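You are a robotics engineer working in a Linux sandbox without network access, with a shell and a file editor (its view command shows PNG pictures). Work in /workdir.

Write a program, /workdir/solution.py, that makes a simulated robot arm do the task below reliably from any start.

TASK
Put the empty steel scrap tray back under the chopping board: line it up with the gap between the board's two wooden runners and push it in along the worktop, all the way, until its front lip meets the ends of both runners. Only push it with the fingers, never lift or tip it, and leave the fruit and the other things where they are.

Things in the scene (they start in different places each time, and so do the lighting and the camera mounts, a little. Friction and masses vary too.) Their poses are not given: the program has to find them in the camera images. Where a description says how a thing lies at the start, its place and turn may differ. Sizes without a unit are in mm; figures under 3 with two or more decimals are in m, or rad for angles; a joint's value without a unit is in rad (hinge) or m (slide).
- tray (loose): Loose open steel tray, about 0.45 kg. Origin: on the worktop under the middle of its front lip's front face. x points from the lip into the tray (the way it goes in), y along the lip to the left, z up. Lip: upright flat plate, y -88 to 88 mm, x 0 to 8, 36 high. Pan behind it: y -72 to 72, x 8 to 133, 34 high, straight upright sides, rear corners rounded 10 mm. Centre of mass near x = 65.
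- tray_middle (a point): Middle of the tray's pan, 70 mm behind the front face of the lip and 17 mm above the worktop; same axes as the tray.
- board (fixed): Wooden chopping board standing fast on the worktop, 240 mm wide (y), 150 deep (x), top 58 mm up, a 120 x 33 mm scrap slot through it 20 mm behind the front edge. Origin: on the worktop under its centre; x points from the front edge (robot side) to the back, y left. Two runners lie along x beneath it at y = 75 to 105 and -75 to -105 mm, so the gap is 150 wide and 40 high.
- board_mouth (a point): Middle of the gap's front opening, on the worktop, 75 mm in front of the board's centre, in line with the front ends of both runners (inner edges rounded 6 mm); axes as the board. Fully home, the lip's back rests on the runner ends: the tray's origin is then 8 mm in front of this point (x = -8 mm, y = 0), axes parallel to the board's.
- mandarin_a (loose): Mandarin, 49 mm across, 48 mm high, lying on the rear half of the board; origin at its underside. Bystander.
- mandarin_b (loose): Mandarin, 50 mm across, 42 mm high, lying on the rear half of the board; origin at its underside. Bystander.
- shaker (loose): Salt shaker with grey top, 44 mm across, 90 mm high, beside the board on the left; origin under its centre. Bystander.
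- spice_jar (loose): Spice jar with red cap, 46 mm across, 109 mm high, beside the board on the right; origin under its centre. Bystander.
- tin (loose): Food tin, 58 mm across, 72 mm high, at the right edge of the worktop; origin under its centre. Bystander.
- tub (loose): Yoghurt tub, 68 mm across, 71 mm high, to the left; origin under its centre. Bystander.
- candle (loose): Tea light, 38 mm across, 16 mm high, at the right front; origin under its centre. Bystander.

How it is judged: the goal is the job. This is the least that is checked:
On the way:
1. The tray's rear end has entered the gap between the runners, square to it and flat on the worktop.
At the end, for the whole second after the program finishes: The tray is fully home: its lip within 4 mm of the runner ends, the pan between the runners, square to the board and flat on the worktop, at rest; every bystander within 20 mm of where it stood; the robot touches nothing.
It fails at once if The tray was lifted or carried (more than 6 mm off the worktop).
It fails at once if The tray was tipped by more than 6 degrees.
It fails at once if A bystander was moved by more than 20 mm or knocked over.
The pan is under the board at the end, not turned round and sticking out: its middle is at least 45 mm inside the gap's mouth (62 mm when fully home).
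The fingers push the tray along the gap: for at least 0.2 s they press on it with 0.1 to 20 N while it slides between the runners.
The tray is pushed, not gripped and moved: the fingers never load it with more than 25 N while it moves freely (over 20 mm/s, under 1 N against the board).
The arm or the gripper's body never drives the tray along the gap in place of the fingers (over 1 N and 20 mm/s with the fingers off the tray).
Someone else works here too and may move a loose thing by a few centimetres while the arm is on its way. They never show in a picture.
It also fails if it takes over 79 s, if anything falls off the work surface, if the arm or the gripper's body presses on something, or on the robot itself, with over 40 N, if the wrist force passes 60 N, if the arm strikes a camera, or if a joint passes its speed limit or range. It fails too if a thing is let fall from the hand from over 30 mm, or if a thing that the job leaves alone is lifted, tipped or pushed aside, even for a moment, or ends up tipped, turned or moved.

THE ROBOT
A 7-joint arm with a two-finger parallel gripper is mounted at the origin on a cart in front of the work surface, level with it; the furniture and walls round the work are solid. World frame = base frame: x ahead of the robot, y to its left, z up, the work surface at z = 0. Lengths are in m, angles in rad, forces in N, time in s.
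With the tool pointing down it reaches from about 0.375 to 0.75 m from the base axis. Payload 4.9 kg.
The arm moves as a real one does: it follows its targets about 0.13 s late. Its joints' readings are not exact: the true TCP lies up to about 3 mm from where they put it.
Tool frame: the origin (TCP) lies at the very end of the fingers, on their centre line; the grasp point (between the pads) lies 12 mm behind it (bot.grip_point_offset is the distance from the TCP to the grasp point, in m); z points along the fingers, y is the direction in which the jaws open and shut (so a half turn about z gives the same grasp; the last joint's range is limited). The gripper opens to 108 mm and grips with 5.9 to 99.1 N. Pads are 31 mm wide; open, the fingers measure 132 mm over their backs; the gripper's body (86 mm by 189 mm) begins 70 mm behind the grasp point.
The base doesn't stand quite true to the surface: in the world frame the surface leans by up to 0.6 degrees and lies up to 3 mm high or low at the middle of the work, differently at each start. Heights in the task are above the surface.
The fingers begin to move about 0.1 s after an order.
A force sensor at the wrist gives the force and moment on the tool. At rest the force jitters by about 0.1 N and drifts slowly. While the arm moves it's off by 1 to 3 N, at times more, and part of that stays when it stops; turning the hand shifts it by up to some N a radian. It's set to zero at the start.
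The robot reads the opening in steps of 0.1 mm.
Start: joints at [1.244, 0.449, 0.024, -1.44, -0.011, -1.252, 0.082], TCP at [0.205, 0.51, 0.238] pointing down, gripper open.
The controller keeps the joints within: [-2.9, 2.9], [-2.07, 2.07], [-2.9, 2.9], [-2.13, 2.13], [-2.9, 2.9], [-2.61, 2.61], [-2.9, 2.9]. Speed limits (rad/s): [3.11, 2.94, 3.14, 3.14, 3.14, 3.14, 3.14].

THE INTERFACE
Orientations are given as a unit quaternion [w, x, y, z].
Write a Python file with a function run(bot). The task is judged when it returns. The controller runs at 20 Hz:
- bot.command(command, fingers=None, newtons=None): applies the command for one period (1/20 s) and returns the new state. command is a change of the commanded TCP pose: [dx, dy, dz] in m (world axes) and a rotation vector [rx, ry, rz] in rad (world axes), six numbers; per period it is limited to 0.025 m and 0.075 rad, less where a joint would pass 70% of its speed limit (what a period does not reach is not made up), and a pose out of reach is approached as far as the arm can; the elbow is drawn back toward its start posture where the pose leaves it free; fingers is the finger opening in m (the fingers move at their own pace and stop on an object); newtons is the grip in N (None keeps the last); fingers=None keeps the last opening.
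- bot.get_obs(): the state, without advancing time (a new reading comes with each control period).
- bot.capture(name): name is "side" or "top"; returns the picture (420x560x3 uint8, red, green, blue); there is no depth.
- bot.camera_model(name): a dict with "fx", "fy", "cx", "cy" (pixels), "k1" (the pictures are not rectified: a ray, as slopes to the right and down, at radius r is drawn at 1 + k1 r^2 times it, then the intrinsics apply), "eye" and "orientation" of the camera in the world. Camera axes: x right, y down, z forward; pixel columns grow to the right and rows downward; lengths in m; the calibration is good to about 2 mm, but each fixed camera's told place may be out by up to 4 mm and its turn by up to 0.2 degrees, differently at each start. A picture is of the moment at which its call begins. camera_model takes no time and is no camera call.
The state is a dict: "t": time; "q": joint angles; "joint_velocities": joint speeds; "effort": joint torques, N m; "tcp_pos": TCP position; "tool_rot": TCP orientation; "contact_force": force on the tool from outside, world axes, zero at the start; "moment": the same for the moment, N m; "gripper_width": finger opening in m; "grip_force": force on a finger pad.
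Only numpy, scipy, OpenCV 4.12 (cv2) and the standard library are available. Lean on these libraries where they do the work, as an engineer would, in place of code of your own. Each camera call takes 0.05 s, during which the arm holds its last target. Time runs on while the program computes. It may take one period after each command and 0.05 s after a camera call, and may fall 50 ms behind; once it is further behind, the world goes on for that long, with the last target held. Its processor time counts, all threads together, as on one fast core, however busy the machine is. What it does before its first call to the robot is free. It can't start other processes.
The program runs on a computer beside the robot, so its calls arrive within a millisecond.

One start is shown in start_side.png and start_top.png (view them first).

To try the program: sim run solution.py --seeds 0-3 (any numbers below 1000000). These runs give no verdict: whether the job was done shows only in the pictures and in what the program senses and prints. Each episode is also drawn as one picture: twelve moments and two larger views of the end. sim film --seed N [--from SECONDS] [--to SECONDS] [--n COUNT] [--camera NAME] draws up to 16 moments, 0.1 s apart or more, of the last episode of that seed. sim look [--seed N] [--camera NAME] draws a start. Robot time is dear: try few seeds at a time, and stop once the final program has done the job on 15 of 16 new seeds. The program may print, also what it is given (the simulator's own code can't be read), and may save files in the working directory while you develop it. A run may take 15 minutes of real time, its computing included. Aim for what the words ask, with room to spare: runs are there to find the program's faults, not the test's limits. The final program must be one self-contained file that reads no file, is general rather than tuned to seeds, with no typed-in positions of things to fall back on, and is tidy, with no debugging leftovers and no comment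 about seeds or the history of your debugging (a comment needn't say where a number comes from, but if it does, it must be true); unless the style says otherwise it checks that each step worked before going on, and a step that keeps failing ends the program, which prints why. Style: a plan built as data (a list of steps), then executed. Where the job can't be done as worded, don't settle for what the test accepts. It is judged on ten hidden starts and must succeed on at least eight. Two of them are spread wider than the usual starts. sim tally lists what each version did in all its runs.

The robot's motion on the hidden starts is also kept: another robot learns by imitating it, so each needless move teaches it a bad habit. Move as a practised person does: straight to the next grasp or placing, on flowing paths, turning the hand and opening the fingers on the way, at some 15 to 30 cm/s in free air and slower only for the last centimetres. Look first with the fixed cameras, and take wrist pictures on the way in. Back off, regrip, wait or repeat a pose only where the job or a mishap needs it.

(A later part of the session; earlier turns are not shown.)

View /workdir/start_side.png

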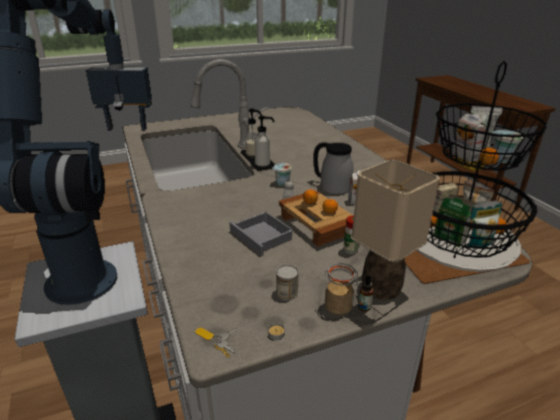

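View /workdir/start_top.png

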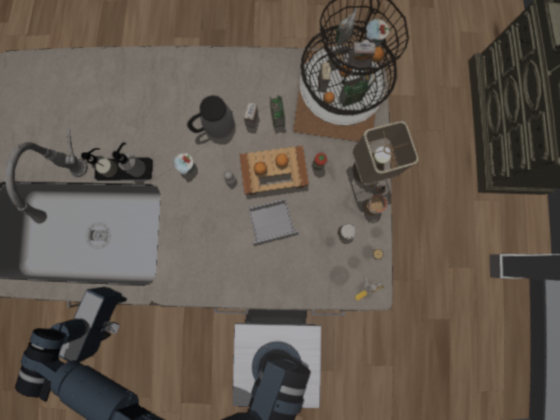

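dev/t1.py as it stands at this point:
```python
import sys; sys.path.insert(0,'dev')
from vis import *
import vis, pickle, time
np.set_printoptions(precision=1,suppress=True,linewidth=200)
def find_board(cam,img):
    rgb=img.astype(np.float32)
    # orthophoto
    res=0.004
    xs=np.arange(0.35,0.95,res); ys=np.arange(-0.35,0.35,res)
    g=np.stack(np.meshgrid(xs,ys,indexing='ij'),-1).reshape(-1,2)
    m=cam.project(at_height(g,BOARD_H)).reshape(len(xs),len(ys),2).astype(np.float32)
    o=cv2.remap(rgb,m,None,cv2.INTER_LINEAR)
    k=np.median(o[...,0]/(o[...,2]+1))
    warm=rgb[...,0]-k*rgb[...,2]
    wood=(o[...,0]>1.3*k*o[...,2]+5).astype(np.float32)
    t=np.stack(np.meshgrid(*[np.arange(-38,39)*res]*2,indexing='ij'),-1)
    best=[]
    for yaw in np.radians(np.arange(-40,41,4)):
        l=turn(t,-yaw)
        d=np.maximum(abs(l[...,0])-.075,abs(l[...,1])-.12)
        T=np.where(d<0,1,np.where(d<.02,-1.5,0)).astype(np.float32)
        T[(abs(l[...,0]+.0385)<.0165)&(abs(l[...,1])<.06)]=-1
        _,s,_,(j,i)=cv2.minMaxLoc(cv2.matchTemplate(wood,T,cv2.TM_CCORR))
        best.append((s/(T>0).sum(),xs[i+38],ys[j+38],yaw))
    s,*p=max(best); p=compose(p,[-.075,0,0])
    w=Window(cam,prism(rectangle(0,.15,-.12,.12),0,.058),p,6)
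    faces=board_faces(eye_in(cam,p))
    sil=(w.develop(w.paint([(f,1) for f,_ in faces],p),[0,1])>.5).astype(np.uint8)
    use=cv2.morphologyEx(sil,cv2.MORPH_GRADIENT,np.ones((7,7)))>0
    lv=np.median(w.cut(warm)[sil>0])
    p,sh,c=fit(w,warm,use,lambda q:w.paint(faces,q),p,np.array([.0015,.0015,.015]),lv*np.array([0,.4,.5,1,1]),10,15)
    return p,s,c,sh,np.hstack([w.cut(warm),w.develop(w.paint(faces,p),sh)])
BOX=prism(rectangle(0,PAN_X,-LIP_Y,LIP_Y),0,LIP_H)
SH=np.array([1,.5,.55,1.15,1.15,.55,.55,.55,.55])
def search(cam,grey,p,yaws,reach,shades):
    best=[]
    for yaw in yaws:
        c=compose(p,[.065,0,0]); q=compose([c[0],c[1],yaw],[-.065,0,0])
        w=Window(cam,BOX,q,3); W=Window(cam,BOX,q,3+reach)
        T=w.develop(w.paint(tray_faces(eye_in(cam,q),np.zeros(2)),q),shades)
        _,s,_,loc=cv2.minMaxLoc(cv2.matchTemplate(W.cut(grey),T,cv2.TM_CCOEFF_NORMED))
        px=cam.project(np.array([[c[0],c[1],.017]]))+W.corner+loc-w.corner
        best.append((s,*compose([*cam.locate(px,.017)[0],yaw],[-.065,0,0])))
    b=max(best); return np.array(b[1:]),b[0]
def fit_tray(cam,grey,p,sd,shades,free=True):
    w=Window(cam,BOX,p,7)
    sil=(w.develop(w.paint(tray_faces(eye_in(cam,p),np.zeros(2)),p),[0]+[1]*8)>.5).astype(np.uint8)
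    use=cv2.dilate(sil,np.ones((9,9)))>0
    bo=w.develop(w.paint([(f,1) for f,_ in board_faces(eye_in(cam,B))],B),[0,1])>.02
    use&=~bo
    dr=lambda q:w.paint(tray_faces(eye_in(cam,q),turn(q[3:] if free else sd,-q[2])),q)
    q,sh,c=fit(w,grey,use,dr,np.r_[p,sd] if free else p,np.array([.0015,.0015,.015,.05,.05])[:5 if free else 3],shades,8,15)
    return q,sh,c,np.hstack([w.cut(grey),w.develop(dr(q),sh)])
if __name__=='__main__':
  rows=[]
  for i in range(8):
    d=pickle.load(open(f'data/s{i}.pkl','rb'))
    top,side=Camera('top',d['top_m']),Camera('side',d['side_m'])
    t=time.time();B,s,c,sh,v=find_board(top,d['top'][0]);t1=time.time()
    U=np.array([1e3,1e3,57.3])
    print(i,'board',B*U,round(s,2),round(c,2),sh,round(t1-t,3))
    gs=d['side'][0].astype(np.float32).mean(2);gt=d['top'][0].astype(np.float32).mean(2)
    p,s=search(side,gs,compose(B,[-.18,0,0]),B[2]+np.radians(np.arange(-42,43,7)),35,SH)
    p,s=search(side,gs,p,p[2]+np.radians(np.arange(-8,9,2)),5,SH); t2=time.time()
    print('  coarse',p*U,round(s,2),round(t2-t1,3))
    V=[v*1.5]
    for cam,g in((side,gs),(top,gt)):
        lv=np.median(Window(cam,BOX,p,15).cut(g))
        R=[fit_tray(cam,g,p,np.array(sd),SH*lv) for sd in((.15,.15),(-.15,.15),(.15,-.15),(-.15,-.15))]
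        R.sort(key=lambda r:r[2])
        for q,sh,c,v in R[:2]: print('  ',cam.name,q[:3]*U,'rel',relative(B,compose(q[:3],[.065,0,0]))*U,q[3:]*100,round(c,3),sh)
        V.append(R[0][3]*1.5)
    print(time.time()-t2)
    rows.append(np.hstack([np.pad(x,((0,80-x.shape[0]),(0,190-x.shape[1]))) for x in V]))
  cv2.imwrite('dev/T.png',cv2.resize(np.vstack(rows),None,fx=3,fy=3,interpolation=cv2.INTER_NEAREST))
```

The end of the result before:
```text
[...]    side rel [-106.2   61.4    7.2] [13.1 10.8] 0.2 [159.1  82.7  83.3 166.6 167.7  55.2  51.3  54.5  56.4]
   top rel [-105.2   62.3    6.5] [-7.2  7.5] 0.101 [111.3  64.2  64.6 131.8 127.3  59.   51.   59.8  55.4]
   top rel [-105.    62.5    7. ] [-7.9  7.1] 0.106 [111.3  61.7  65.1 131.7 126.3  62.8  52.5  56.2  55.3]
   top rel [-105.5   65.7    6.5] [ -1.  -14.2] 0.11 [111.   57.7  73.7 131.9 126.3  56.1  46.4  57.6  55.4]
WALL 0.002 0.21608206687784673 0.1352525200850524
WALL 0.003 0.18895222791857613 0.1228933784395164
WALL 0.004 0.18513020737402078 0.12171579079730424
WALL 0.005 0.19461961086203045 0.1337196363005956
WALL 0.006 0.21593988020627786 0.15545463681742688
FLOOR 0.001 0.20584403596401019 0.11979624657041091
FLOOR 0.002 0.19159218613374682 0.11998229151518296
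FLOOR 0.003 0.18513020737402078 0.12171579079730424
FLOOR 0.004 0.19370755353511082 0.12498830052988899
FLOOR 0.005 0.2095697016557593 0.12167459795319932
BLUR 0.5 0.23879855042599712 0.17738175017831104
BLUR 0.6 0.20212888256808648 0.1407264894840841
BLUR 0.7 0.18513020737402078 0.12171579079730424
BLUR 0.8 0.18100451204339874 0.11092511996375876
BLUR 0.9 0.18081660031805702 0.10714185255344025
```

```bash
cd /workdir; cat > solution.py <<'E'
"""Push the scrap tray back under the chopping board.

The board and the tray are found by fitting drawings of them to the camera pictures. The tray is
then moved by pushes in which both open fingers bear on one flat face of it, so that it follows
the hand: if need be a sideways push on the inside of a wall to line it up, then one push on the
lip until the wrist feels it meet the runners. The side camera watches the tray throughout.

Planar poses are (x, y, yaw). The board's pose is that of the middle of the gap's mouth.
"""
from collections import namedtuple

import cv2
import numpy as np
from scipy.interpolate import BSpline
from scipy.optimize import least_squares
from scipy.spatial.transform import Rotation

cv2.setNumThreads(1)

# The tray, the board and the hand (m).
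LIP_X, LIP_Y, LIP_H = 0.008, 0.088, 0.036
PAN_X, PAN_Y, PAN_H, PAN_R = 0.133, 0.072, 0.034, 0.010
WALL, FLOOR = 0.004, 0.003
TRAY_CENTRE = np.array([0.065, 0.0, 0.0])
BOARD_X, BOARD_Y, BOARD_H, END_STRIP = 0.150, 0.120, 0.058, 0.025
SLOT = (0.020, 0.053, -0.060, 0.060)
GAP_Y, GAP_H, RUNNER_Y, RUNNER_R = 0.075, 0.040, 0.105, 0.006
FINGER_X, FINGER_T = 0.0155, 0.012
BODY_X, BODY_Y, BODY_Z = 0.043, 0.095, 0.075

# Poses of the tray in the board's frame.
ENTERED = np.array([0.003 - PAN_X, 0.0, 0.0])
HOME = np.array([-LIP_X, 0.0, 0.0])

# Motion (m, rad, s, N).
PERIOD = 0.05
PUSH_Z, CLEAR_Z, HOP_Z, APPROACH_Z = 0.017, 0.050, 0.082, 0.110
STAND_OFF, DROP_OFF = 0.012, 0.024
FREE_SPEED, TURN_SPEED, ACCELERATION = 0.30, 1.4, 0.6
PUSH_SPEED, ENTRY_SPEED, SLIDE_SPEED, SEAT_SPEED = 0.06, 0.04, 0.11, 0.012
HAND_DOUBT = 0.010          # how far the fingers may be from where the cameras put them
FINGER_FRICTION = 0.4       # what a push may count on
BUMP_FORCE, SEAT_FORCE = 10.0, 5.0
MAX_SETBACKS, TIME_LIMIT = 5, 70.0


class Setback(Exception):
    """A step did not work out, and the job has to be planned afresh."""


class TrayMoved(Setback):
    """The tray is no longer where the plan took it to be."""


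# ---------------------------------------------------------------- geometry

def turn(xy, angle):
    xy, c, s = np.asarray(xy, float), np.cos(angle), np.sin(angle)
    return np.stack([c * xy[..., 0] - s * xy[..., 1], s * xy[..., 0] + c * xy[..., 1]], -1)


def compose(a, b):
    """The pose b, given in the frame a."""
    a, b = np.asarray(a, float), np.asarray(b, float)
    return np.concatenate([a[..., :2] + turn(b[..., :2], a[..., 2]), a[..., 2:] + b[..., 2:]], -1)


def relative(a, b):
    """The pose b as seen from the frame a."""
    a = np.asarray(a, float)
    d = np.asarray(b, float) - a
    return np.concatenate([turn(d[..., :2], -a[..., 2]), d[..., 2:]], -1)


def twist_between(a, b):
    """The steady motion (forward, leftward, turn) in the moving frame that leads from a to b."""
    d = relative(a, b)
    chord = turn(d[..., :2], -d[..., 2] / 2) / np.sinc(d[..., 2:] / (2 * np.pi))
    return np.concatenate([chord, d[..., 2:]], -1)


def advance(a, twist):
    chord = turn(twist[..., :2], twist[..., 2] / 2) * np.sinc(twist[..., 2:] / (2 * np.pi))
    return compose(a, np.concatenate([chord, twist[..., 2:]], -1))


def tray_shift(a, b):
    """The farthest that a corner of the tray moves between two poses."""
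    corners = at_height(rectangle(0, PAN_X, -PAN_Y, PAN_Y), 0)
    return np.linalg.norm((compose(a, corners) - compose(b, corners))[:, :2], axis=1).max()


def grid(*axes):
    return np.stack(np.meshgrid(*axes, indexing="ij"), -1)


def rectangle(x0, x1, y0, y1):
    return np.array([[x0, y0], [x1, y0], [x1, y1], [x0, y1]])


def at_height(outline, z):
    return np.column_stack([outline, np.full(len(outline), z)])


def prism(outline, z0, z1):
    return np.vstack([at_height(outline, z0), at_height(outline, z1)])


# ---------------------------------------------------------------- drawings of the things

TRAY_BOX = prism(rectangle(0, PAN_X, -LIP_Y, LIP_Y), 0, LIP_H)
BOARD_BOX = prism(rectangle(0, BOARD_X, -BOARD_Y, BOARD_Y), 0, BOARD_H)

# The tray's picture is made of these areas, each of one shade; walls are told apart by their axis.
GROUND, GROUND_SHADOW, FLOOR_SHADOW, STEEL, INNER_X, INNER_Y, OUTER_X, OUTER_Y = range(8)
TRAY_SHADES = np.array([1.0, 0.53, 0.57, 1.15, 0.48, 0.48, 0.48, 0.48])
BOARD_SHADES = np.array([0.0, 0.3, 0.4, 1.0, 1.0])      # ground, runners, edges, end strips, top


def walls(outline, z0, z1, eye, inward=False):
    """The walls on an anticlockwise outline that face the eye, as (corners, 1 if it faces y)."""
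    seen = []
    for (ax, ay), (bx, by) in zip(outline.tolist(), np.roll(outline, -1, 0).tolist()):
        if ((by - ay) * (eye[0] - ax) > (bx - ax) * (eye[1] - ay)) != inward:
            corners = np.array([[ax, ay, z0], [bx, by, z0], [bx, by, z1], [ax, ay, z1]])
            seen.append((corners, int(abs(bx - ax) > abs(by - ay))))
    return seen


def pan_outline(inset):
    x, y, cut = PAN_X - inset, PAN_Y - inset, 0.6 * (PAN_R - inset)
    return np.array([[LIP_X, -y], [x - cut, -y], [x, cut - y], [x, y - cut], [x - cut, y], [LIP_X, y]])


def tray_polygons(eye, shadow):
    """The tray as (corners, area) from back to front; shadow is its offset per unit of height."""
    outer, inner, plate = pan_outline(0), pan_outline(WALL), rectangle(0, LIP_X, -LIP_Y, LIP_Y)
    shadows = []
    for outline, height in ((outer, PAN_H), (plate, LIP_H)):
        hull = cv2.convexHull(np.float32(np.vstack([outline, outline + shadow * height])))
        shadows.append((at_height(hull[:, 0], 0), GROUND_SHADOW))
    low, high = inner.min(0), inner.max(0)
    lit = np.clip(inner + shadow * (PAN_H - FLOOR), low, high)
    pan = [(at_height(inner, FLOOR), FLOOR_SHADOW), (at_height(lit, FLOOR), STEEL)]
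    pan += [(wall, INNER_X + axis) for wall, axis in walls(inner, FLOOR, PAN_H, eye, inward=True)]
    pan += [(wall, OUTER_X + axis) for wall, axis in walls(outer, 0, PAN_H, eye)]
    pan += [(at_height(np.vstack([outer, inner[::-1]]), PAN_H), STEEL)]
    lip = [(wall, OUTER_X + axis) for wall, axis in walls(plate, 0, LIP_H, eye)]
    lip += [(at_height(plate, LIP_H), STEEL)]
    return shadows + (lip + pan if eye[0] > LIP_X else pan + lip)


def board_polygons(eye):
    """The board as (corners, index into BOARD_SHADES) from back to front."""
    top = rectangle(0, BOARD_X, -BOARD_Y, BOARD_Y)
    middle = rectangle(0, BOARD_X, END_STRIP - BOARD_Y, BOARD_Y - END_STRIP)
    polygons = []
    for sides in ((GAP_Y, RUNNER_Y), (-RUNNER_Y, -GAP_Y)):
        polygons += [(wall, 1) for wall, _ in walls(rectangle(0, BOARD_X, *sides), 0, GAP_H, eye)]
    polygons += [(wall, 2) for wall, _ in walls(top, GAP_H, BOARD_H, eye)]
    return polygons + [(at_height(top, BOARD_H), 3), (at_height(middle, BOARD_H), 4),
                       (at_height(rectangle(*SLOT), BOARD_H), 0)]


def hand_blocks(z, opening):
    """Boxes round the fingers, the body and the wrist, for a TCP at height z."""
    inner, outer = opening / 2, opening / 2 + FINGER_T
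    return [prism(rectangle(-FINGER_X, FINGER_X, inner, outer), z, z + BODY_Z),
            prism(rectangle(-FINGER_X, FINGER_X, -outer, -inner), z, z + BODY_Z),
            prism(rectangle(-BODY_X, BODY_X, -BODY_Y, BODY_Y), z + BODY_Z, z + 0.22),
            prism(rectangle(-0.09, 0.04, -0.03, 0.03), z + BODY_Z, z + 0.40)]


# ---------------------------------------------------------------- vision

class Camera:
    def __init__(self, model):
        self.matrix = np.array([[model["fx"], 0, model["cx"]], [0, model["fy"], model["cy"]], [0, 0, 1]])
        self.k1 = model["k1"]
        self.eye = np.array(model["eye"], float)
        self.axes = Rotation.from_quat(np.roll(model["orientation"], -1)).as_matrix()

    def project(self, points, pose=(0, 0, 0)):
        """The pixels of points given in the frame of a planar pose."""
        c, s = np.cos(pose[2]), np.sin(pose[2])
        world = points @ np.array([[c, s, 0], [-s, c, 0], [0, 0, 1]]) + (pose[0], pose[1], 0)
        rays = (world - self.eye) @ self.axes
        slopes = rays[:, :2] / rays[:, 2:]
        slopes *= 1 + self.k1 * (slopes ** 2).sum(1, keepdims=True)
        return slopes * self.matrix.diagonal()[:2] + self.matrix[:2, 2]

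    def locate(self, pixel, z):
        """The (x, y) at height z that a pixel shows."""
        slopes = cv2.undistortPoints(np.reshape(pixel, (1, 1, 2)), self.matrix, np.array([self.k1, 0, 0, 0]))
        ray = self.axes @ np.append(slopes, 1)
        return self.eye[:2] + ray[:2] * (z - self.eye[2]) / ray[2]

    def eye_from(self, pose):
        return turn(self.eye[:2] - pose[:2], -pose[2])


class Window:
    """The part of a camera's picture round one thing, and the means to draw into it."""
    FINE, BLUR = 5, 0.85

    def __init__(self, camera, box, pose, margin):
        pixels = camera.project(box, pose)
        self.camera = camera
        self.corner = np.maximum(np.floor(pixels.min(0) - margin), 0).astype(int)
        self.size = np.minimum(np.ceil(pixels.max(0) + margin), (560, 420)).astype(int) - self.corner

    def cut(self, picture):
        (u, v), (width, height) = self.corner, self.size
        return picture[v:v + height, u:u + width]

    def paint(self, polygons, pose):
        """A finely sampled map of the area that each spot shows."""
        areas = np.zeros(self.size[::-1] * self.FINE, np.uint8)
        pixels = self.camera.project(np.vstack([corners for corners, _ in polygons]), pose)
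        pixels = np.int32(np.round(((pixels - self.corner + 0.5) * self.FINE - 0.5) * 16))
        for corners, area in polygons:
            cv2.fillPoly(areas, [pixels[:len(corners)]], area, shift=4)
            pixels = pixels[len(corners):]
        return areas

    def develop(self, areas, shades):
        """The picture that the camera would take of those areas."""
        table = np.zeros(256, np.float32)
        table[:len(shades)] = shades
        small = cv2.resize(cv2.LUT(areas, table), self.size, interpolation=cv2.INTER_AREA)
        return cv2.GaussianBlur(small, (5, 5), self.BLUR)

    def covered(self, blocks, pose, margin):
        """The pixels that convex blocks cover, with a margin."""
        mask = np.zeros(self.size[::-1], np.uint8)
        for block in blocks:
            hull = cv2.convexHull(np.int32(np.round(self.camera.project(block, pose) - self.corner)))
            cv2.fillConvexPoly(mask, hull, 1)
        return cv2.dilate(mask, cv2.getStructuringElement(cv2.MORPH_ELLIPSE, (2 * margin + 1,) * 2)) > 0


Fit = namedtuple("Fit", "values shades misfit")
POSE_STEPS = np.array([0.0015, 0.0015, 0.015])
SHADOW_STEPS = np.array([0.05, 0.05])


def fit_drawing(window, picture, use, paint, start, steps, shades, rounds):
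    """Adjust the values given to paint(), and the shades, until the drawing matches the picture."""
    seen, n = window.cut(picture)[use], len(start)
    noise = 0.1 * shades.max()
    ties = np.diag(np.concatenate([np.full(n, 0.01 * noise), np.full(len(shades), 1.5)]))
    first = np.concatenate([np.zeros(n), shades])

    def residuals(v):
        drawn = window.develop(paint(start + v[:n] * steps), v[n:])
        return np.concatenate([drawn[use] - seen, ties @ (v - first)])

    def jacobian(v):
        values = start + v[:n] * steps
        areas = paint(values)
        columns = [(window.develop(paint(values + d), v[n:]) - window.develop(paint(values - d), v[n:])) / 2
                   for d in np.diag(steps)]
        columns += [window.develop(areas, unit) for unit in np.eye(len(shades))]
        return np.vstack([np.column_stack([column[use] for column in columns]), ties])

    result = least_squares(residuals, first, jacobian, loss="cauchy", f_scale=noise, x_scale="jac",
                           ftol=3e-3, max_nfev=rounds)
    return Fit(start + result.x[:n] * steps, result.x[n:], 2 * result.cost / noise ** 2 / len(seen))
E
sed -n '1,$p' solution.py > dev/part1.py
cat > dev/t3.py <<'E'
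import sys,time,pickle; sys.path.insert(0,'dev')
from part1 import *
import t1
np.set_printoptions(precision=1,suppress=True,linewidth=200)
U=np.array([1e3,1e3,57.3]); rng=np.random.default_rng(0)
for i in range(4):
    d=pickle.load(open(f'data/s{i}.pkl','rb')); side=Camera(d['side_m'])
    p=np.array([[525.7,26.6,6.7],[452.2,125.1,7.3],[482.9,33.1,-22.1],[474.9,-11.1,-7.7]][i])/U
    g=d['side'][0].astype(np.float32).mean(2)
    for k in range(5):
        q=p+rng.normal(size=3)*[.004,.005,.03]
        t=time.process_time()
        w=Window(side,TRAY_BOX,q,5); use=w.covered([TRAY_BOX],q,3); pol=tray_polygons(side.eye_from(q),np.zeros(2))
        f=fit_drawing(w,g,use,lambda v:w.paint(pol,v),q,POSE_STEPS,TRAY_SHADES*np.median(Window(side,TRAY_BOX,q,15).cut(g)),8)
        print((q-p)*U,(f.values-p)*U,round(f.misfit,3),round(time.process_time()-t,3))
a=w.paint(pol,q)
import timeit
print(timeit.timeit(lambda:w.paint(pol,q),number=100)*10,timeit.timeit(lambda:w.develop(a,TRAY_SHADES),number=100)*10,timeit.timeit(lambda:tray_polygons(side.eye_from(q),np.zeros(2)),number=100)*10)
E
OPENBLAS_NUM_THREADS=1 python3 dev/t3.py
```

```text
[ 0.5 -0.7  1.1] [ 0.3 -1.2 -0.4] 0.197 0.041
[ 0.4 -2.7  0.6] [ 0.4 -1.1 -0.2] 0.176 0.048
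[ 5.2  4.7 -1.2] [ 0.3 -1.3  0. ] 0.236 0.033
[-5.1 -3.1  0.1] [ 0.5 -2.3  0.5] 0.144 0.027
[-9.3 -1.1 -2.1] [ 0.6 -1.3 -0. ] 0.118 0.046
[-2.9 -2.7 -0.5] [-0.6 -0.4  0.6] 0.212 0.026
[ 1.6  5.2 -0.2] [-0.7 -0.8  0.2] 0.284 0.029
[ 5.5 -3.3  0.6] [-0.5 -0.8  0.6] 0.31 0.03
[ 3.6  0.5 -1.3] [-0.6  0.1  0.1] 0.281 0.038
[-3.7 -2.3  0.4] [-0.7 -0.6  0.2] 0.176 0.029
[-4.  -1.  -0.3] [ 0.7 -2.6  0.2] 0.451 0.032
[2.2 1.1 0.6] [ 0.5 -2.8  0.2] 0.454 0.031
[-2.6 -0.6  1.3] [ 0.6 -2.4  0. ] 0.447 0.031
[ 6.  -6.3  2.6] [-0.2 -4.2  1.1] 0.46 0.022
[5.4 3.9 0.5] [ 0.8 -3.2 -0.2] 0.443 0.026
[-1.3  7.3  3.4] [ 0.6  1.  -0. ] 0.129 0.036
[7.2 6.6 0.6] [0.6 0.5 0.1] 0.166 0.034
[-4.8 -0.   1.1] [0.4 0.7 0.1] 0.123 0.039
[-5.2  2.   0.7] [0.5 0.4 0. ] 0.121 0.027
[ 2.8 -5.9 -1.1] [ 0.5  0.5 -0. ] 0.144 0.023
0.16630820000045787 0.11771758000008958 0.19167115999948692
```

```bash
cd /workdir; cat >> solution.py <<'E'


def grey(picture):
    return np.float32(picture).mean(2)


def warmth(picture, window):
    """How much redder each pixel is than the worktop in the window; shadows hardly show in it."""
    red, blue = np.float32(picture[..., 0]), np.float32(picture[..., 2])
    return red - blue * np.percentile(window.cut(red) / (window.cut(blue) + 1), 35)


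def search_board(camera, picture):
    """A rough pose of the board, from its slotted outline in a plan view of all within reach."""
    cell, half = 0.004, 38
    spots = grid(np.arange(0.30, 1.00, cell), np.arange(-0.45, 0.45, cell))
    pixels = camera.project(at_height(spots.reshape(-1, 2), BOARD_H)).reshape(spots.shape)
    plan_view = cv2.remap(np.float32(picture), np.float32(pixels), None, cv2.INTER_LINEAR)
    redness = plan_view[..., 0] / (plan_view[..., 2] + 5)
    wood = np.float32(redness > 1.2 * np.median(redness))
    offsets = grid(*[np.arange(-half, half + 1) * cell] * 2)
    matches = []
    for yaw in np.radians(np.arange(-44, 45, 4)):
        x, y = np.moveaxis(turn(offsets, -yaw), -1, 0)
        outside = np.maximum(abs(x) - BOARD_X / 2, abs(y) - BOARD_Y)
        template = np.select([outside < 0, outside < 0.02], [1, -1.5])
        template[(SLOT[0] < x + BOARD_X / 2) & (x + BOARD_X / 2 < SLOT[1]) & (abs(y) < SLOT[3])] = -1
        _, score, _, (j, i) = cv2.minMaxLoc(cv2.matchTemplate(wood, np.float32(template), cv2.TM_CCORR))
        matches.append((score / (template > 0).sum(), *spots[i + half, j + half], yaw))
    score, *centre = max(matches)
    if score < 0.4:
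        raise Setback("the board is not to be seen")
    return compose(centre, (-BOARD_X / 2, 0, 0))


def fit_board(camera, picture, guess):
    signal = warmth(picture, Window(camera, BOARD_BOX, guess, 25))
    for rounds in (8, 6):
        window = Window(camera, BOARD_BOX, guess, 4)
        polygons = board_polygons(camera.eye_from(guess))
        level = np.percentile(window.cut(signal)[window.covered([BOARD_BOX], guess, 0)], 65)
        guess = fit_drawing(window, signal, window.covered([BOARD_BOX], guess, 3),
                            lambda pose: window.paint(polygons, pose),
                            guess, POSE_STEPS, level * BOARD_SHADES, rounds).values
    return guess


def search_tray(camera, picture, guess, turns, reach, shades, shadow, hidden=lambda window: False):
    """The best match for the tray within `reach` pixels and the given turns of a guess, and its score."""
    centre = compose(guess, TRAY_CENTRE)
    region = Window(camera, TRAY_BOX, guess, reach + 8)
    weight = np.ones(region.size[::-1], np.float32) * np.logical_not(hidden(region))
    contrast = np.clip(region.cut(picture) - shades[GROUND], -shades[GROUND] / 2, shades[GROUND] / 4) * weight
    matches = []
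    for angle in turns:
        pose = compose(centre + (0, 0, angle), -TRAY_CENTRE)
        window = Window(camera, TRAY_BOX, pose, 2)
        polygons = tray_polygons(camera.eye_from(pose), turn(shadow, -pose[2]))
        template = window.develop(window.paint(polygons, pose), shades - shades[GROUND])
        gain = (2 * cv2.matchTemplate(contrast, template, cv2.TM_CCORR)
                - cv2.matchTemplate(weight, template ** 2, cv2.TM_CCORR))
        _, score, _, place = cv2.minMaxLoc(gain / (template ** 2).sum())
        matches.append((score, *(region.corner + place - window.corner), angle))
    score, du, dv, angle = max(matches)
    pixel = camera.project(np.array([[0, 0, PAN_H / 2]]), centre) + (du, dv)
    return compose((*camera.locate(pixel, PAN_H / 2), centre[2] + angle), -TRAY_CENTRE), score


def fit_tray(camera, picture, guess, shades, shadow, hidden, fit_shadow=False):
    """The tray's pose, followed by its shadow's offset (world axes) if that is fitted too."""
    window = Window(camera, TRAY_BOX, guess, 5)
    use = window.covered([TRAY_BOX], guess, 4 if fit_shadow else 2) & ~hidden(window)
    eye = camera.eye_from(guess)
    if fit_shadow:
        return fit_drawing(window, picture, use,
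                           lambda v: window.paint(tray_polygons(eye, turn(v[3:], -v[2])), v),
                           np.append(guess, shadow), np.append(POSE_STEPS, SHADOW_STEPS), shades, 12)
    polygons = tray_polygons(eye, turn(shadow, -guess[2]))
    return fit_drawing(window, picture, use, lambda pose: window.paint(polygons, pose),
                       guess, POSE_STEPS, shades, 7)


class Scene:
    """Where the board stands and where the tray lies."""

    def __init__(self, bot):
        self.bot = bot
        self.top, self.side = Camera(bot.camera_model("top")), Camera(bot.camera_model("side"))
        from_top, from_side = bot.capture("top"), bot.capture("side")
        board_top = fit_board(self.top, from_top, search_board(self.top, from_top))
        self.board_side = fit_board(self.side, from_side, board_top)
        from_top, from_side = grey(from_top), grey(from_side)

        behind_board = lambda window: window.covered([BOARD_BOX], self.board_side, 1)
        guess = compose(self.board_side, (-PAN_X - 0.05, 0, 0))
        shades = TRAY_SHADES * np.median(Window(self.side, TRAY_BOX, guess, 15).cut(from_side))
        for turns, reach in ((np.arange(-48, 49, 8), 40), (np.arange(-8, 9, 2), 5)):
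            guess, score = search_tray(self.side, from_side, guess, np.radians(turns), reach,
                                       shades, np.zeros(2), behind_board)
        if score < 0.3:
            raise Setback("the tray is not to be seen")
        side = fit_tray(self.side, from_side, guess, shades, np.zeros(2), behind_board, fit_shadow=True)
        self.shades, self.shadow = side.shades, side.values[3:]
        self.seen = fit_tray(self.side, from_side, side.values[:3], self.shades, self.shadow, behind_board).values
        by_side = relative(self.board_side, self.seen)

        guess = compose(board_top, by_side)
        shades = TRAY_SHADES * np.median(Window(self.top, TRAY_BOX, guess, 8).cut(from_top))
        top = min((fit_tray(self.top, from_top, guess, shades, shadow,
                            lambda window: window.covered([BOARD_BOX], board_top, 1), fit_shadow=True)
                   for shadow in (self.shadow, np.zeros(2))), key=lambda fit: fit.misfit)
        by_top = relative(board_top, top.values[:3])

        # Each camera's mounting error drops out of what it says of the tray relative to the board.
        self.tray = (by_side + by_top) / 2 if tray_shift(by_side, by_top) < 0.008 else by_side
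        self.correction = self.tray - by_side
        self.side_offset = self.board_side - board_top
        self.board = board_top + self.side_offset * (0.4, 0.2, 0.3)
        self.side_offset = self.board_side - self.board
        print("DBG board", self.board * U, "side", by_side * U, "top", by_top * U, self.shadow, top.values[3:])

    def look(self, expected, anywhere=False):
        """Measure the tray near its expected pose (board's frame); False if it cannot be made out."""
        state = self.bot.get_obs()
        picture = grey(self.bot.capture("side"))
        hand = planar_pose(state) + self.side_offset
        blocks = hand_blocks(state["tcp_pos"][2], state["gripper_width"])

        def hidden(window):
            return window.covered(blocks, hand, 3) | window.covered([BOARD_BOX], self.board_side, 1)

        guess = compose(self.board_side, expected - self.correction)
        fit = fit_tray(self.side, picture, guess, self.shades, self.shadow, hidden)
        if anywhere and fit.misfit > 0.6:
            guess, _ = search_tray(self.side, picture, guess, np.radians(np.arange(-24, 25, 6)), 22,
                                   self.shades, self.shadow, hidden)
            fit = min(fit, fit_tray(self.side, picture, guess, self.shades, self.shadow, hidden),
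                      key=lambda fit: fit.misfit)
        pose = relative(self.board_side, fit.values) + self.correction
        print("DBG look %.2f" % state["t"], pose * U, "%.2f" % fit.misfit, "exp", expected * U, "z %.0f" % (state["tcp_pos"][2] * 1e3))
        if fit.misfit > 1.5:
            return False
        self.tray = pose
        return True


# ---------------------------------------------------------------- planning the pushes

# A face to push on: its middle in the tray's frame with x along the push, the hand's turn from
# the tray's axes, and the finger opening.
Face = namedtuple("Face", "name frame hand_turn opening")
PAN_MIDDLE = (LIP_X + PAN_X - WALL) / 2
LIP = Face("lip", np.array([0.0, 0.0, 0.0]), 0.0, 0.106)
INSIDE_FACES = (
    Face("left wall", np.array([PAN_MIDDLE, PAN_Y - WALL, np.pi / 2]), np.pi / 2, 0.074),
    Face("right wall", np.array([PAN_MIDDLE, WALL - PAN_Y, -np.pi / 2]), np.pi / 2, 0.074),
    Face("back of the lip", np.array([LIP_X, 0.0, np.pi]), 0.0, 0.086),
)
Step = namedtuple("Step", "action face goal")


def push_strain(face, start, goal):
    """How hard a push is to steer: up to 1, the fingers neither slip nor does one of them come off.

    The tray is taken to rub on the worktop at its corners, which is when it is hardest to turn.
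    """
    twist = twist_between(compose(start, face.frame), compose(goal, face.frame))[..., None, :]
    x, y, _ = relative(face.frame, at_height(rectangle(0, PAN_X - WALL, -PAN_Y, PAN_Y), 0)).T
    rub = (twist[..., 0] - twist[..., 2] * y) + 1j * (twist[..., 1] + twist[..., 2] * x)
    rub /= abs(rub) + 1e-9
    force, moment = rub.sum(-1), (x * rub.imag - y * rub.real).sum(-1)
    needed = np.maximum(abs(force.imag) / FINGER_FRICTION, abs(moment) / (face.opening / 2 + 0.008))
    return needed / np.maximum(force.real, 1e-6) + 10 * (twist[..., 0, 0] < 0.003)


def clearance(tray):
    """The gap between the pan's rear corners and the runners."""
    corners = compose(tray[..., None, :], [[PAN_X - PAN_R, side * (PAN_Y - PAN_R), 0] for side in (1, -1)])
    dx, dy = RUNNER_R - corners[..., 0], GAP_Y + RUNNER_R - abs(corners[..., 1])
    return np.hypot(np.maximum(dx, 0), np.maximum(dy, 0)).min(-1) - PAN_R - RUNNER_R


def push_clearance(start, goal):
    twist = twist_between(start, goal)
    return np.min([clearance(advance(start, twist * part)) for part in (0.25, 0.5, 0.7, 0.85, 1)], axis=0)


def entry_goal(tray):
    """The pose on the gap's axis in which the tray is to be square, a little ahead of it at least."""
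    goal = np.broadcast_to(ENTERED, tray.shape).copy()
    goal[..., 0] = np.maximum(goal[..., 0], tray[..., 0] + 0.02)
    return goal


def entry_strain(tray):
    goal = entry_goal(tray)
    return push_strain(LIP, tray, goal) + 10 * (push_clearance(tray, goal) < 0.001)


def lining_up_push(tray):
    """The push on an inside face that best leaves the tray ready to be pushed in."""
    centre = compose(tray, TRAY_CENTRE)
    choices = []
    for face in INSIDE_FACES:
        if face.hand_turn:
            xs, ys = np.linspace(-0.02, 0.02, 9), np.linspace(-0.012, 0.012, 9)
        else:
            xs, ys = np.linspace(-0.05, -0.01, 9), centre[1] + np.linspace(-0.012, 0.012, 9)
        centres = grid(centre[0] + xs, ys, centre[2] * np.linspace(0, 1, 9)).reshape(-1, 3)
        goals = compose(centres, -TRAY_CENTRE)
        first, second = push_strain(face, tray, goals), entry_strain(goals)
        cramped = push_clearance(tray, goals) < min(0.012, clearance(tray))
        cost = (np.maximum(first, 0.5) + np.where(second < 1, second, 1 + 0.1 * np.log(second + 1e-9) + 0.5)
                + 5 * np.maximum(first - 1, 0) + 20 * cramped + 4 * np.linalg.norm((centres - centre)[:, :2], axis=1))
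        best = cost.argmin()
        choices.append((cost[best], face, goals[best], first[best], second[best]))
    _, face, goal, a, b = min(choices, key=lambda choice: choice[0])
    print("DBG lineup", face.name, goal * U, a, b)
    return face, goal


def make_plan(tray, tolerance):
    """The steps that take the tray home from where it lies."""
    plan = []
    if tray[0] < ENTERED[0] + 0.015 and entry_strain(tray) > tolerance:
        face, goal = lining_up_push(tray)
        plan += [Step("reach", face, goal), Step("line_up", face, goal)]
    return plan + [Step("reach", LIP, HOME), Step("push_home", LIP, HOME), Step("withdraw", LIP, HOME)]


# ---------------------------------------------------------------- motion

def planar_pose(state):
    axes = Rotation.from_quat(np.roll(state["tool_rot"], -1)).as_matrix()
    return np.array([*state["tcp_pos"][:2], np.arctan2(axes[1, 0], axes[0, 0])])


class Hand:
    """The downward-pointing hand; its targets are (x, y, yaw, z)."""

    def __init__(self, bot):
        self.bot = bot
        self.state = bot.get_obs()
        self.target = np.append(planar_pose(self.state), self.state["tcp_pos"][2])
        self.velocity = np.zeros(4)
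        self.forces = [np.array(self.state["contact_force"])]

    def command(self, target, opening=None):
        step = target - self.target
        step /= max(1, np.linalg.norm(step[[0, 1, 3]]) / 0.024, abs(step[2]) / 0.074)
        self.state = self.bot.command([step[0], step[1], step[3], 0, 0, step[2]], fingers=opening)
        self.target, self.velocity = self.target + step, step / PERIOD
        self.forces.append(np.array(self.state["contact_force"]))

    def force_change(self):
        """The force on the hand, less what the sensor read a moment ago."""
        return self.forces[-1] - np.median(self.forces[-20:], axis=0)

    def give_way(self, direction):
        """Take back what the arm has not yet followed, and a little more."""
        here = np.append(planar_pose(self.bot.get_obs()), self.bot.get_obs()["tcp_pos"][2])
        here[[0, 1, 3]] += 0.002 * direction / np.linalg.norm(direction)
        self.command(here)
        self.velocity = np.zeros(4)

    def check_for_bump(self):
        force = self.force_change()
        if np.linalg.norm(force) > BUMP_FORCE:
            self.give_way(force)
            raise Setback("the hand met %.0f N of resistance" % np.linalg.norm(force))

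    def glide(self, corners, end_speed):
        """The targets, one per period, along a smooth curve that rounds off the given corners."""
        scale = np.array([1, 1, FREE_SPEED / TURN_SPEED, 1])
        speed = np.linalg.norm(self.velocity * scale)
        points = np.array([self.target, *corners])
        knots = np.r_[0, 0, np.linspace(0, 1, len(points) - 1), 1, 1]
        curve = BSpline(knots, points, 2)(np.linspace(0, 1, 300))
        length = np.r_[0, np.cumsum(np.linalg.norm(np.diff(curve * scale, axis=0), axis=1) + 1e-9)]
        heading = np.gradient(curve * scale, length, axis=0)
        bend = np.linalg.norm(np.gradient(heading, length, axis=0), axis=1)
        limit = np.minimum(FREE_SPEED, np.sqrt(2 * ACCELERATION / (bend + 1e-6)))
        limit = np.minimum(limit, 0.07 + 2.5 * np.maximum(curve[:, 3] - PAN_H, 0))
        limit[-1] = end_speed
        braking = np.minimum.accumulate((limit ** 2 + 2 * ACCELERATION * length)[::-1])[::-1]
        limit = np.sqrt(np.maximum(braking - 2 * ACCELERATION * length, 1e-4))
        done = 0.0
        while done < length[-1]:
            speed = min(speed + ACCELERATION * PERIOD, np.interp(done + speed * PERIOD / 2, length, limit))
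            done += speed * PERIOD
            yield np.array([np.interp(done, length, column) for column in curve.T])


class Push:
    """The arc along which a face is pushed from one pose of the tray to another (board's frame).

    Places along it are given as the face's forward travel; it runs on straight at both ends.
    """

    def __init__(self, face, start, goal):
        self.face, self.start, self.end = face, compose(start, face.frame), compose(goal, face.frame)
        self.twist = twist_between(self.start, self.end)
        self.length = max(self.twist[0], 1e-3)

    def face_at(self, travel):
        on_arc = np.clip(travel, 0, self.length)
        return compose(advance(self.start, self.twist * on_arc / self.length), (travel - on_arc, 0, 0))

    def hand_at(self, travel, aside=0.0):
        return compose(self.face_at(travel), (-FINGER_X, aside, self.face.hand_turn - self.face.frame[2]))

    def tray_at(self, travel):
        return compose(self.face_at(travel), relative(self.face.frame, np.zeros(3)))

    def place_of(self, point):
        """How far along the arc a point is, and how far to the left of it."""
        travel = 0.0
        for _ in range(4):
            ahead, aside, _ = relative(self.face_at(travel), point)
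            travel += ahead
        return travel, aside

    def place_of_hand(self, hand):
        return self.place_of(compose(compose(hand, (0, 0, self.face.frame[2] - self.face.hand_turn)), (FINGER_X, 0, 0)))

    def place_of_tray(self, tray):
        return self.place_of(compose(tray, self.face.frame))


# ---------------------------------------------------------------- the steps

class Job:
    def __init__(self, bot):
        self.bot, self.scene, self.hand = bot, Scene(bot), Hand(bot)
        self.push_direction = None      # of the last push (world), while the fingers are still at its face

    def world_target(self, pose, z):
        return np.append(compose(self.scene.board, pose), z)

    def way_out(self, height):
        """Corners of the way off the face last pushed and up over the rim."""
        here = self.hand.target
        if here[3] > CLEAR_Z:
            return [here + 0.12 * self.hand.velocity] if self.hand.velocity.any() else []
        back = here.copy()
        if self.push_direction is not None:
            back[:2] -= 0.012 * self.push_direction
        return [back + (0, 0, 0, 0.003), np.append(back[:3], height)]

    def reach(self, face, goal):
        """Bring the open fingers down just short of a face, keeping an eye on the tray."""
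        tray = self.scene.tray
        push = Push(face, tray, advance(tray, np.zeros(3)))
        drop = push.hand_at(-DROP_OFF)
        far = np.linalg.norm(self.world_target(drop, 0)[:2] - self.hand.target[:2]) > 0.25
        corners = self.way_out(HOP_Z) + [self.world_target(drop, APPROACH_Z if far else HOP_Z),
                                         self.world_target(drop, PUSH_Z),
                                         self.world_target(push.hand_at(-STAND_OFF), PUSH_Z)]
        looks = []
        for count, target in enumerate(self.hand.glide(corners, ENTRY_SPEED), 1):
            if target[3] > CLEAR_Z:
                self.push_direction = None
            self.hand.command(target, face.opening if target[3] > CLEAR_Z else None)
            self.hand.check_for_bump()
            if count % 6 == 0 and self.scene.look(tray, anywhere=True):
                if tray_shift(tray, self.scene.tray) > 0.008:
                    raise TrayMoved("the tray has moved")
                looks.append(self.scene.tray)
        self.scene.tray = np.median(looks + [tray], axis=0)

    def begin_push(self, face, goal):
        push = Push(face, self.scene.tray, goal)
        hand = relative(self.scene.board, self.hand.target[:3])
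        travel, aside = push.place_of_hand(hand)
        return push, travel, aside

    def move_along(self, push, travel, aside):
        target = self.world_target(push.hand_at(travel, aside), PUSH_Z)
        self.push_direction = turn((1, 0), self.scene.board[2] + push.face_at(travel)[2])
        self.hand.command(target)

    def watch(self, push, slack):
        """Look at the tray being pushed: the places on the arc of the hand and of the tray, or None."""
        hand = push.place_of_hand(relative(self.scene.board, planar_pose(self.bot.get_obs())))
        if self.scene.look(push.tray_at(max(hand[0] - slack, 0))):
            return hand, push.place_of_tray(self.scene.tray)
        return None

    def line_up(self, face, goal):
        """Push on a face until the camera sees the tray at its goal."""
        push, travel, aside = self.begin_push(face, goal)
        end, slack, speed = push.length - HAND_DOUBT, 0.0, ENTRY_SPEED
        for count in range(1, 200):
            speed = min(speed + ACCELERATION * PERIOD, PUSH_SPEED, 4 * max(end - travel, 0) + 0.008)
            travel = min(travel + speed * PERIOD, max(end, travel))
            self.move_along(push, travel, aside)
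            self.hand.check_for_bump()
            if count % 4 == 0 and (places := self.watch(push, slack)):
                (hand_travel, _), (tray_travel, _) = places
                if tray_travel > 0.003:
                    slack = hand_travel - tray_travel
                end = max(push.length + hand_travel - tray_travel, push.length - HAND_DOUBT)
                print("DBG   travel %.1f hand %.1f tray %.1f end %.1f len %.1f" % tuple(1e3 * np.array([travel, hand_travel, tray_travel, end, push.length])))
                if end > push.length + 2 * HAND_DOUBT:
                    break
                if end - travel < 0.0007:
                    self.scene.tray = compose(self.scene.tray, (0, 0, 0)) + push.tray_at(tray_travel + travel - hand_travel) - push.tray_at(tray_travel)
                    return
        raise Setback("the tray did not follow the push on its " + face.name)

    def push_home(self, face, goal):
        """Steer the tray into the gap by its lip, and push on until it stops against the runners."""
        push, travel, aside = self.begin_push(face, entry_goal(self.scene.tray))
        print("DBG entry", self.scene.tray * U, entry_strain(self.scene.tray))
        home, mouth = push.place_of_tray(goal)[0], push.place_of_tray(ENTERED)[0]
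        slacks, slack, wanted_aside, speed = [], 0.0, aside, ENTRY_SPEED
        for count in range(1, 400):
            left = home + slack - travel
            inside = travel - slack - mouth
            top_speed = np.interp(inside, (-0.02, -0.01, 0.012, 0.03), (PUSH_SPEED, ENTRY_SPEED, ENTRY_SPEED, SLIDE_SPEED))
            speed = min(speed + ACCELERATION * PERIOD, top_speed, max(4 * (left - 0.002), SEAT_SPEED))
            travel += speed * PERIOD
            aside += np.clip(wanted_aside - aside, -0.2 * speed * PERIOD, 0.2 * speed * PERIOD)
            self.move_along(push, travel, aside)
            resistance = -self.hand.force_change()[:2] @ self.push_direction
            if left < HAND_DOUBT and resistance > SEAT_FORCE:
                self.scene.tray = goal
                return
            self.hand.check_for_bump()
            if left < -HAND_DOUBT:
                break
            if count % 4 == 0 and inside < 0.03 and (places := self.watch(push, slack)):
                (hand_travel, hand_aside), (tray_travel, tray_aside) = places
                print("DBG   travel %.1f hand %.1f %.1f tray %.1f %.1f" % tuple(1e3 * np.array([travel, hand_travel, hand_aside, tray_travel, tray_aside])))
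                if tray_travel > 0.004:
                    slacks.append(hand_travel - tray_travel)
                    slack = np.median(slacks[-3:])
                    if inside < 0:
                        wanted_aside += 0.6 * (hand_aside - tray_aside - wanted_aside)
        raise Setback("the lip did not meet the runners")

    def withdraw(self, face, goal):
        """Take the hand away, and see that the tray is home."""
        self.hand.give_way(np.append(-self.push_direction, 0))
        back = self.hand.target - np.append(0.035 * self.push_direction, (0, 0))
        for target in self.hand.glide([back, back + (*(-0.015 * self.push_direction), 0, 0.07)], 0):
            self.hand.command(target)
        self.push_direction = None
        self.scene.look(goal)


U = np.array([1e3, 1e3, 57.3])
np.set_printoptions(precision=2, suppress=True, linewidth=200)


def run(bot):
    try:
        job = Job(bot)
    except Setback as reason:
        print("Stopped:", reason)
        return
    plan, setbacks = make_plan(job.scene.tray, 0.8), 0
    while plan:
        step = plan.pop(0)
        print("DBG step", step.action, step.face.name, bot.get_obs()["t"])
        try:
            getattr(job, step.action)(step.face, step.goal)
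        except Setback as reason:
            setbacks += 1
            print(f"{step.action} ({step.face.name}): {reason}")
            if setbacks > MAX_SETBACKS or not isinstance(reason, TrayMoved):
                print("Stopped: the job keeps going wrong")
                return
            plan = make_plan(job.scene.tray, 1.0)
    print("The tray is home.")
E
cat > dev/tail.py <<'E'

_run = run
class _Rec:
    def __init__(s, bot): s.b=bot; s.log=[]; s.pics=[]; s.m={}
    def get_obs(s): return s.b.get_obs()
    def camera_model(s,n): s.m[n]=s.b.camera_model(n); return s.m[n]
    def capture(s,n):
        o=s.b.get_obs(); p=s.b.capture(n); s.pics.append((n,o,p)); return p
    def command(s,c,fingers=None,newtons=None):
        o=s.b.command(c,fingers=fingers,newtons=newtons); s.log.append((np.array(c),o)); return o
def run(bot):
    import pickle
    r=_Rec(bot)
    try: _run(r)
    finally:
        r.capture('top'); r.capture('side')
        k=int(abs(r.m['top']['eye'][0])*1e7)%100000
        print('KEY',k)
        pickle.dump((r.m,r.log,r.pics),open('/workdir/data/r%d.pkl'%k,'wb'))
E
cat > dev/go.sh <<'E'
cd /workdir; cat solution.py dev/tail.py > dev/rec.py; sim run dev/rec.py --seeds $1 > dev/out_$1.txt 2>&1
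awk '/^seed/{s=$2; sub(":","",s)} /KEY/{system("mv data/r"$2".pkl data/run"s".pkl")}' dev/out_$1.txt
E
cat > dev/t4.py <<'E'
import sys,time,pickle; sys.path.insert(0,'.')
from solution import *
class Bot:
    def __init__(s,d): s.d=d
    def camera_model(s,n): return s.d[n+'_m']
    def capture(s,n): return s.d[n][0]
    def get_obs(s): return s.d['obs']
for i in range(8):
    t=time.process_time(); sc=Scene(Bot(pickle.load(open(f'data/s{i}.pkl','rb')))); t1=time.process_time()
    make_plan(sc.tray,.8); t2=time.process_time(); sc.look(sc.tray); print(t1-t,t2-t1,time.process_time()-t2, entry_strain(sc.tray))
E
OPENBLAS_NUM_THREADS=1 python3 dev/t4.py
```

```text
Traceback (most recent call last):
  File "/workdir/dev/t4.py", line 9, in <module>
    t=time.process_time(); sc=Scene(Bot(pickle.load(open(f'data/s{i}.pkl','rb')))); t1=time.process_time()
                              ~~~~~^^^^^^^^^^^^^^^^^^^^^^^^^^^^^^^^^^^^^^^^^^^^^^^
  File "/workdir/solution.py", line 366, in __init__
    guess, score = search_tray(self.side, from_side, guess, np.radians(turns), reach,
                   ~~~~~~~~~~~^^^^^^^^^^^^^^^^^^^^^^^^^^^^^^^^^^^^^^^^^^^^^^^^^^^^^^^
  File "/workdir/solution.py", line 328, in search_tray
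    gain = (2 * cv2.matchTemplate(contrast, template, cv2.TM_CCORR)
                ~~~~~~~~~~~~~~~~~^^^^^^^^^^^^^^^^^^^^^^^^^^^^^^^^^^
cv2.error: OpenCV(4.12.0) /io/opencv/modules/imgproc/src/templmatch.cpp:1168: error: (-215:Assertion failed) (depth == CV_8U || depth == CV_32F) && type == _templ.type() && _img.dims() <= 2 in function 'matchTemplate'
```

```bash
cd /workdir; python3 - <<'E'
s=open('solution.py').read()
s=s.replace("""    contrast = np.clip(region.cut(picture) - shades[GROUND], -shades[GROUND] / 2, shades[GROUND] / 4) * weight
""","""    ground = float(shades[GROUND])
    contrast = np.clip(region.cut(picture) - ground, -0.6 * ground, 0.25 * ground) * weight
""")
open('solution.py','w').write(s)
E
OPENBLAS_NUM_THREADS=1 python3 dev/t4.py
```

```text
DBG board [698.07  37.81  -4.27] side [-168.28  -24.03   10.94] top [-167.54  -25.43   11.34] [ 0.05 -0.17] [ 0.   -0.19]
DBG look 0.00 [-167.91  -24.74   11.15] 0.06 exp [-167.91  -24.73   11.14] z 238
0.744557143 0.0011495239999999018 0.01955026400000004 0.5103185948274733
DBG board [618.27 173.5   10.36] side [-173.11   -4.49   -3.16] top [-172.02   -9.34   -2.47] [-0.13  0.13] [-0.14  0.14]
DBG look 0.00 [-172.56   -6.91   -2.82] 0.11 exp [-172.56   -6.92   -2.82] z 238
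0.6696358340000002 0.0009222669999999766 0.020530812999999704 0.6569721056550519
DBG board [644.13 -32.97  -9.46] side [-168.88   34.83  -12.77] top [-167.41   36.46  -12.85] [-0.01 -0.48] [ 0.   -0.52]
DBG lineup right wall [-168.85   16.85   -9.61] 0.47941743306014467 0.266843752136726
DBG look 0.00 [-168.11   35.47  -12.76] 0.08 exp [-168.14   35.64  -12.81] z 238
0.8120184720000001 0.02482915299999977 0.05667779000000017 0.9755048087212976
DBG board [652.15  11.19   1.89] side [-176.09  -11.43   -9.52] top [-175.91  -13.96   -9.52] [0.08 0.26] [0.01 0.07]
DBG lineup left wall [-176.77    7.05   -3.57] 0.2761802194784127 0.08367321820816215
DBG look 0.00 [-176.    -12.72   -9.52] 0.13 exp [-176.    -12.69   -9.52] z 238
0.7905294230000002 0.015742019000000163 0.021920706999999595 1.525881324475468
DBG board [684.69  30.06  -9.68] side [-167.76  -17.23   -9.55] top [-164.42  -16.84   -9.56] [-0.06 -0.01] [-0.12 -0.08]
DBG lineup left wall [-166.98    1.35   -1.19] 0.5244436920090412 0.04926655343876105
DBG look 0.00 [-166.38  -16.86   -9.6 ] 0.10 exp [-166.09  -17.04   -9.55] z 238
0.5894546419999998 0.013807506000000025 0.028202964000000108 2.223833169840271
DBG board [689.05  93.1   -5.05] side [-180.59  -19.43  -12.88] top [-172.9    -9.12  -12.96] [-0.  0.] [-0.21 -0.34]
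DBG lineup left wall [-187.23    0.     -0.  ] 0.5691039995335955 0.0
DBG look 0.00 [-180.59  -19.43  -12.88] 0.12 exp [-180.59  -19.43  -12.88] z 238
0.55190378 0.012671295999999721 0.01832672000000013 2.0712765530439143
DBG board [635.36 127.03  -2.78] side [-161.54   24.12   -5.04] top [-159.95   22.22   -4.63] [-0.15  0.12] [-0.12 -0.02]
DBG lineup right wall [-160.96    1.37   -1.21] 0.4661887477530168 0.057425100595515734
DBG look 0.00 [-160.66   23.2    -4.93] 0.11 exp [-160.75   23.17   -4.83] z 238
0.5003611869999993 0.014537271000000018 0.02900054799999996 1.2947287254287194
DBG board [662.36 -23.06   8.61] side [-170.59   54.12    7.02] top [-169.05   52.92    7.13] [0.04 0.09] [0.13 0.15]
DBG lineup right wall [-170.31    0.      0.  ] 0.1537978644229446 0.0
DBG look 0.00 [-169.82   53.52    7.08] 0.08 exp [-169.82   53.52    7.08] z 238
0.6621026799999994 0.013108555000000521 0.02256062199999942 4.394074437988076
```

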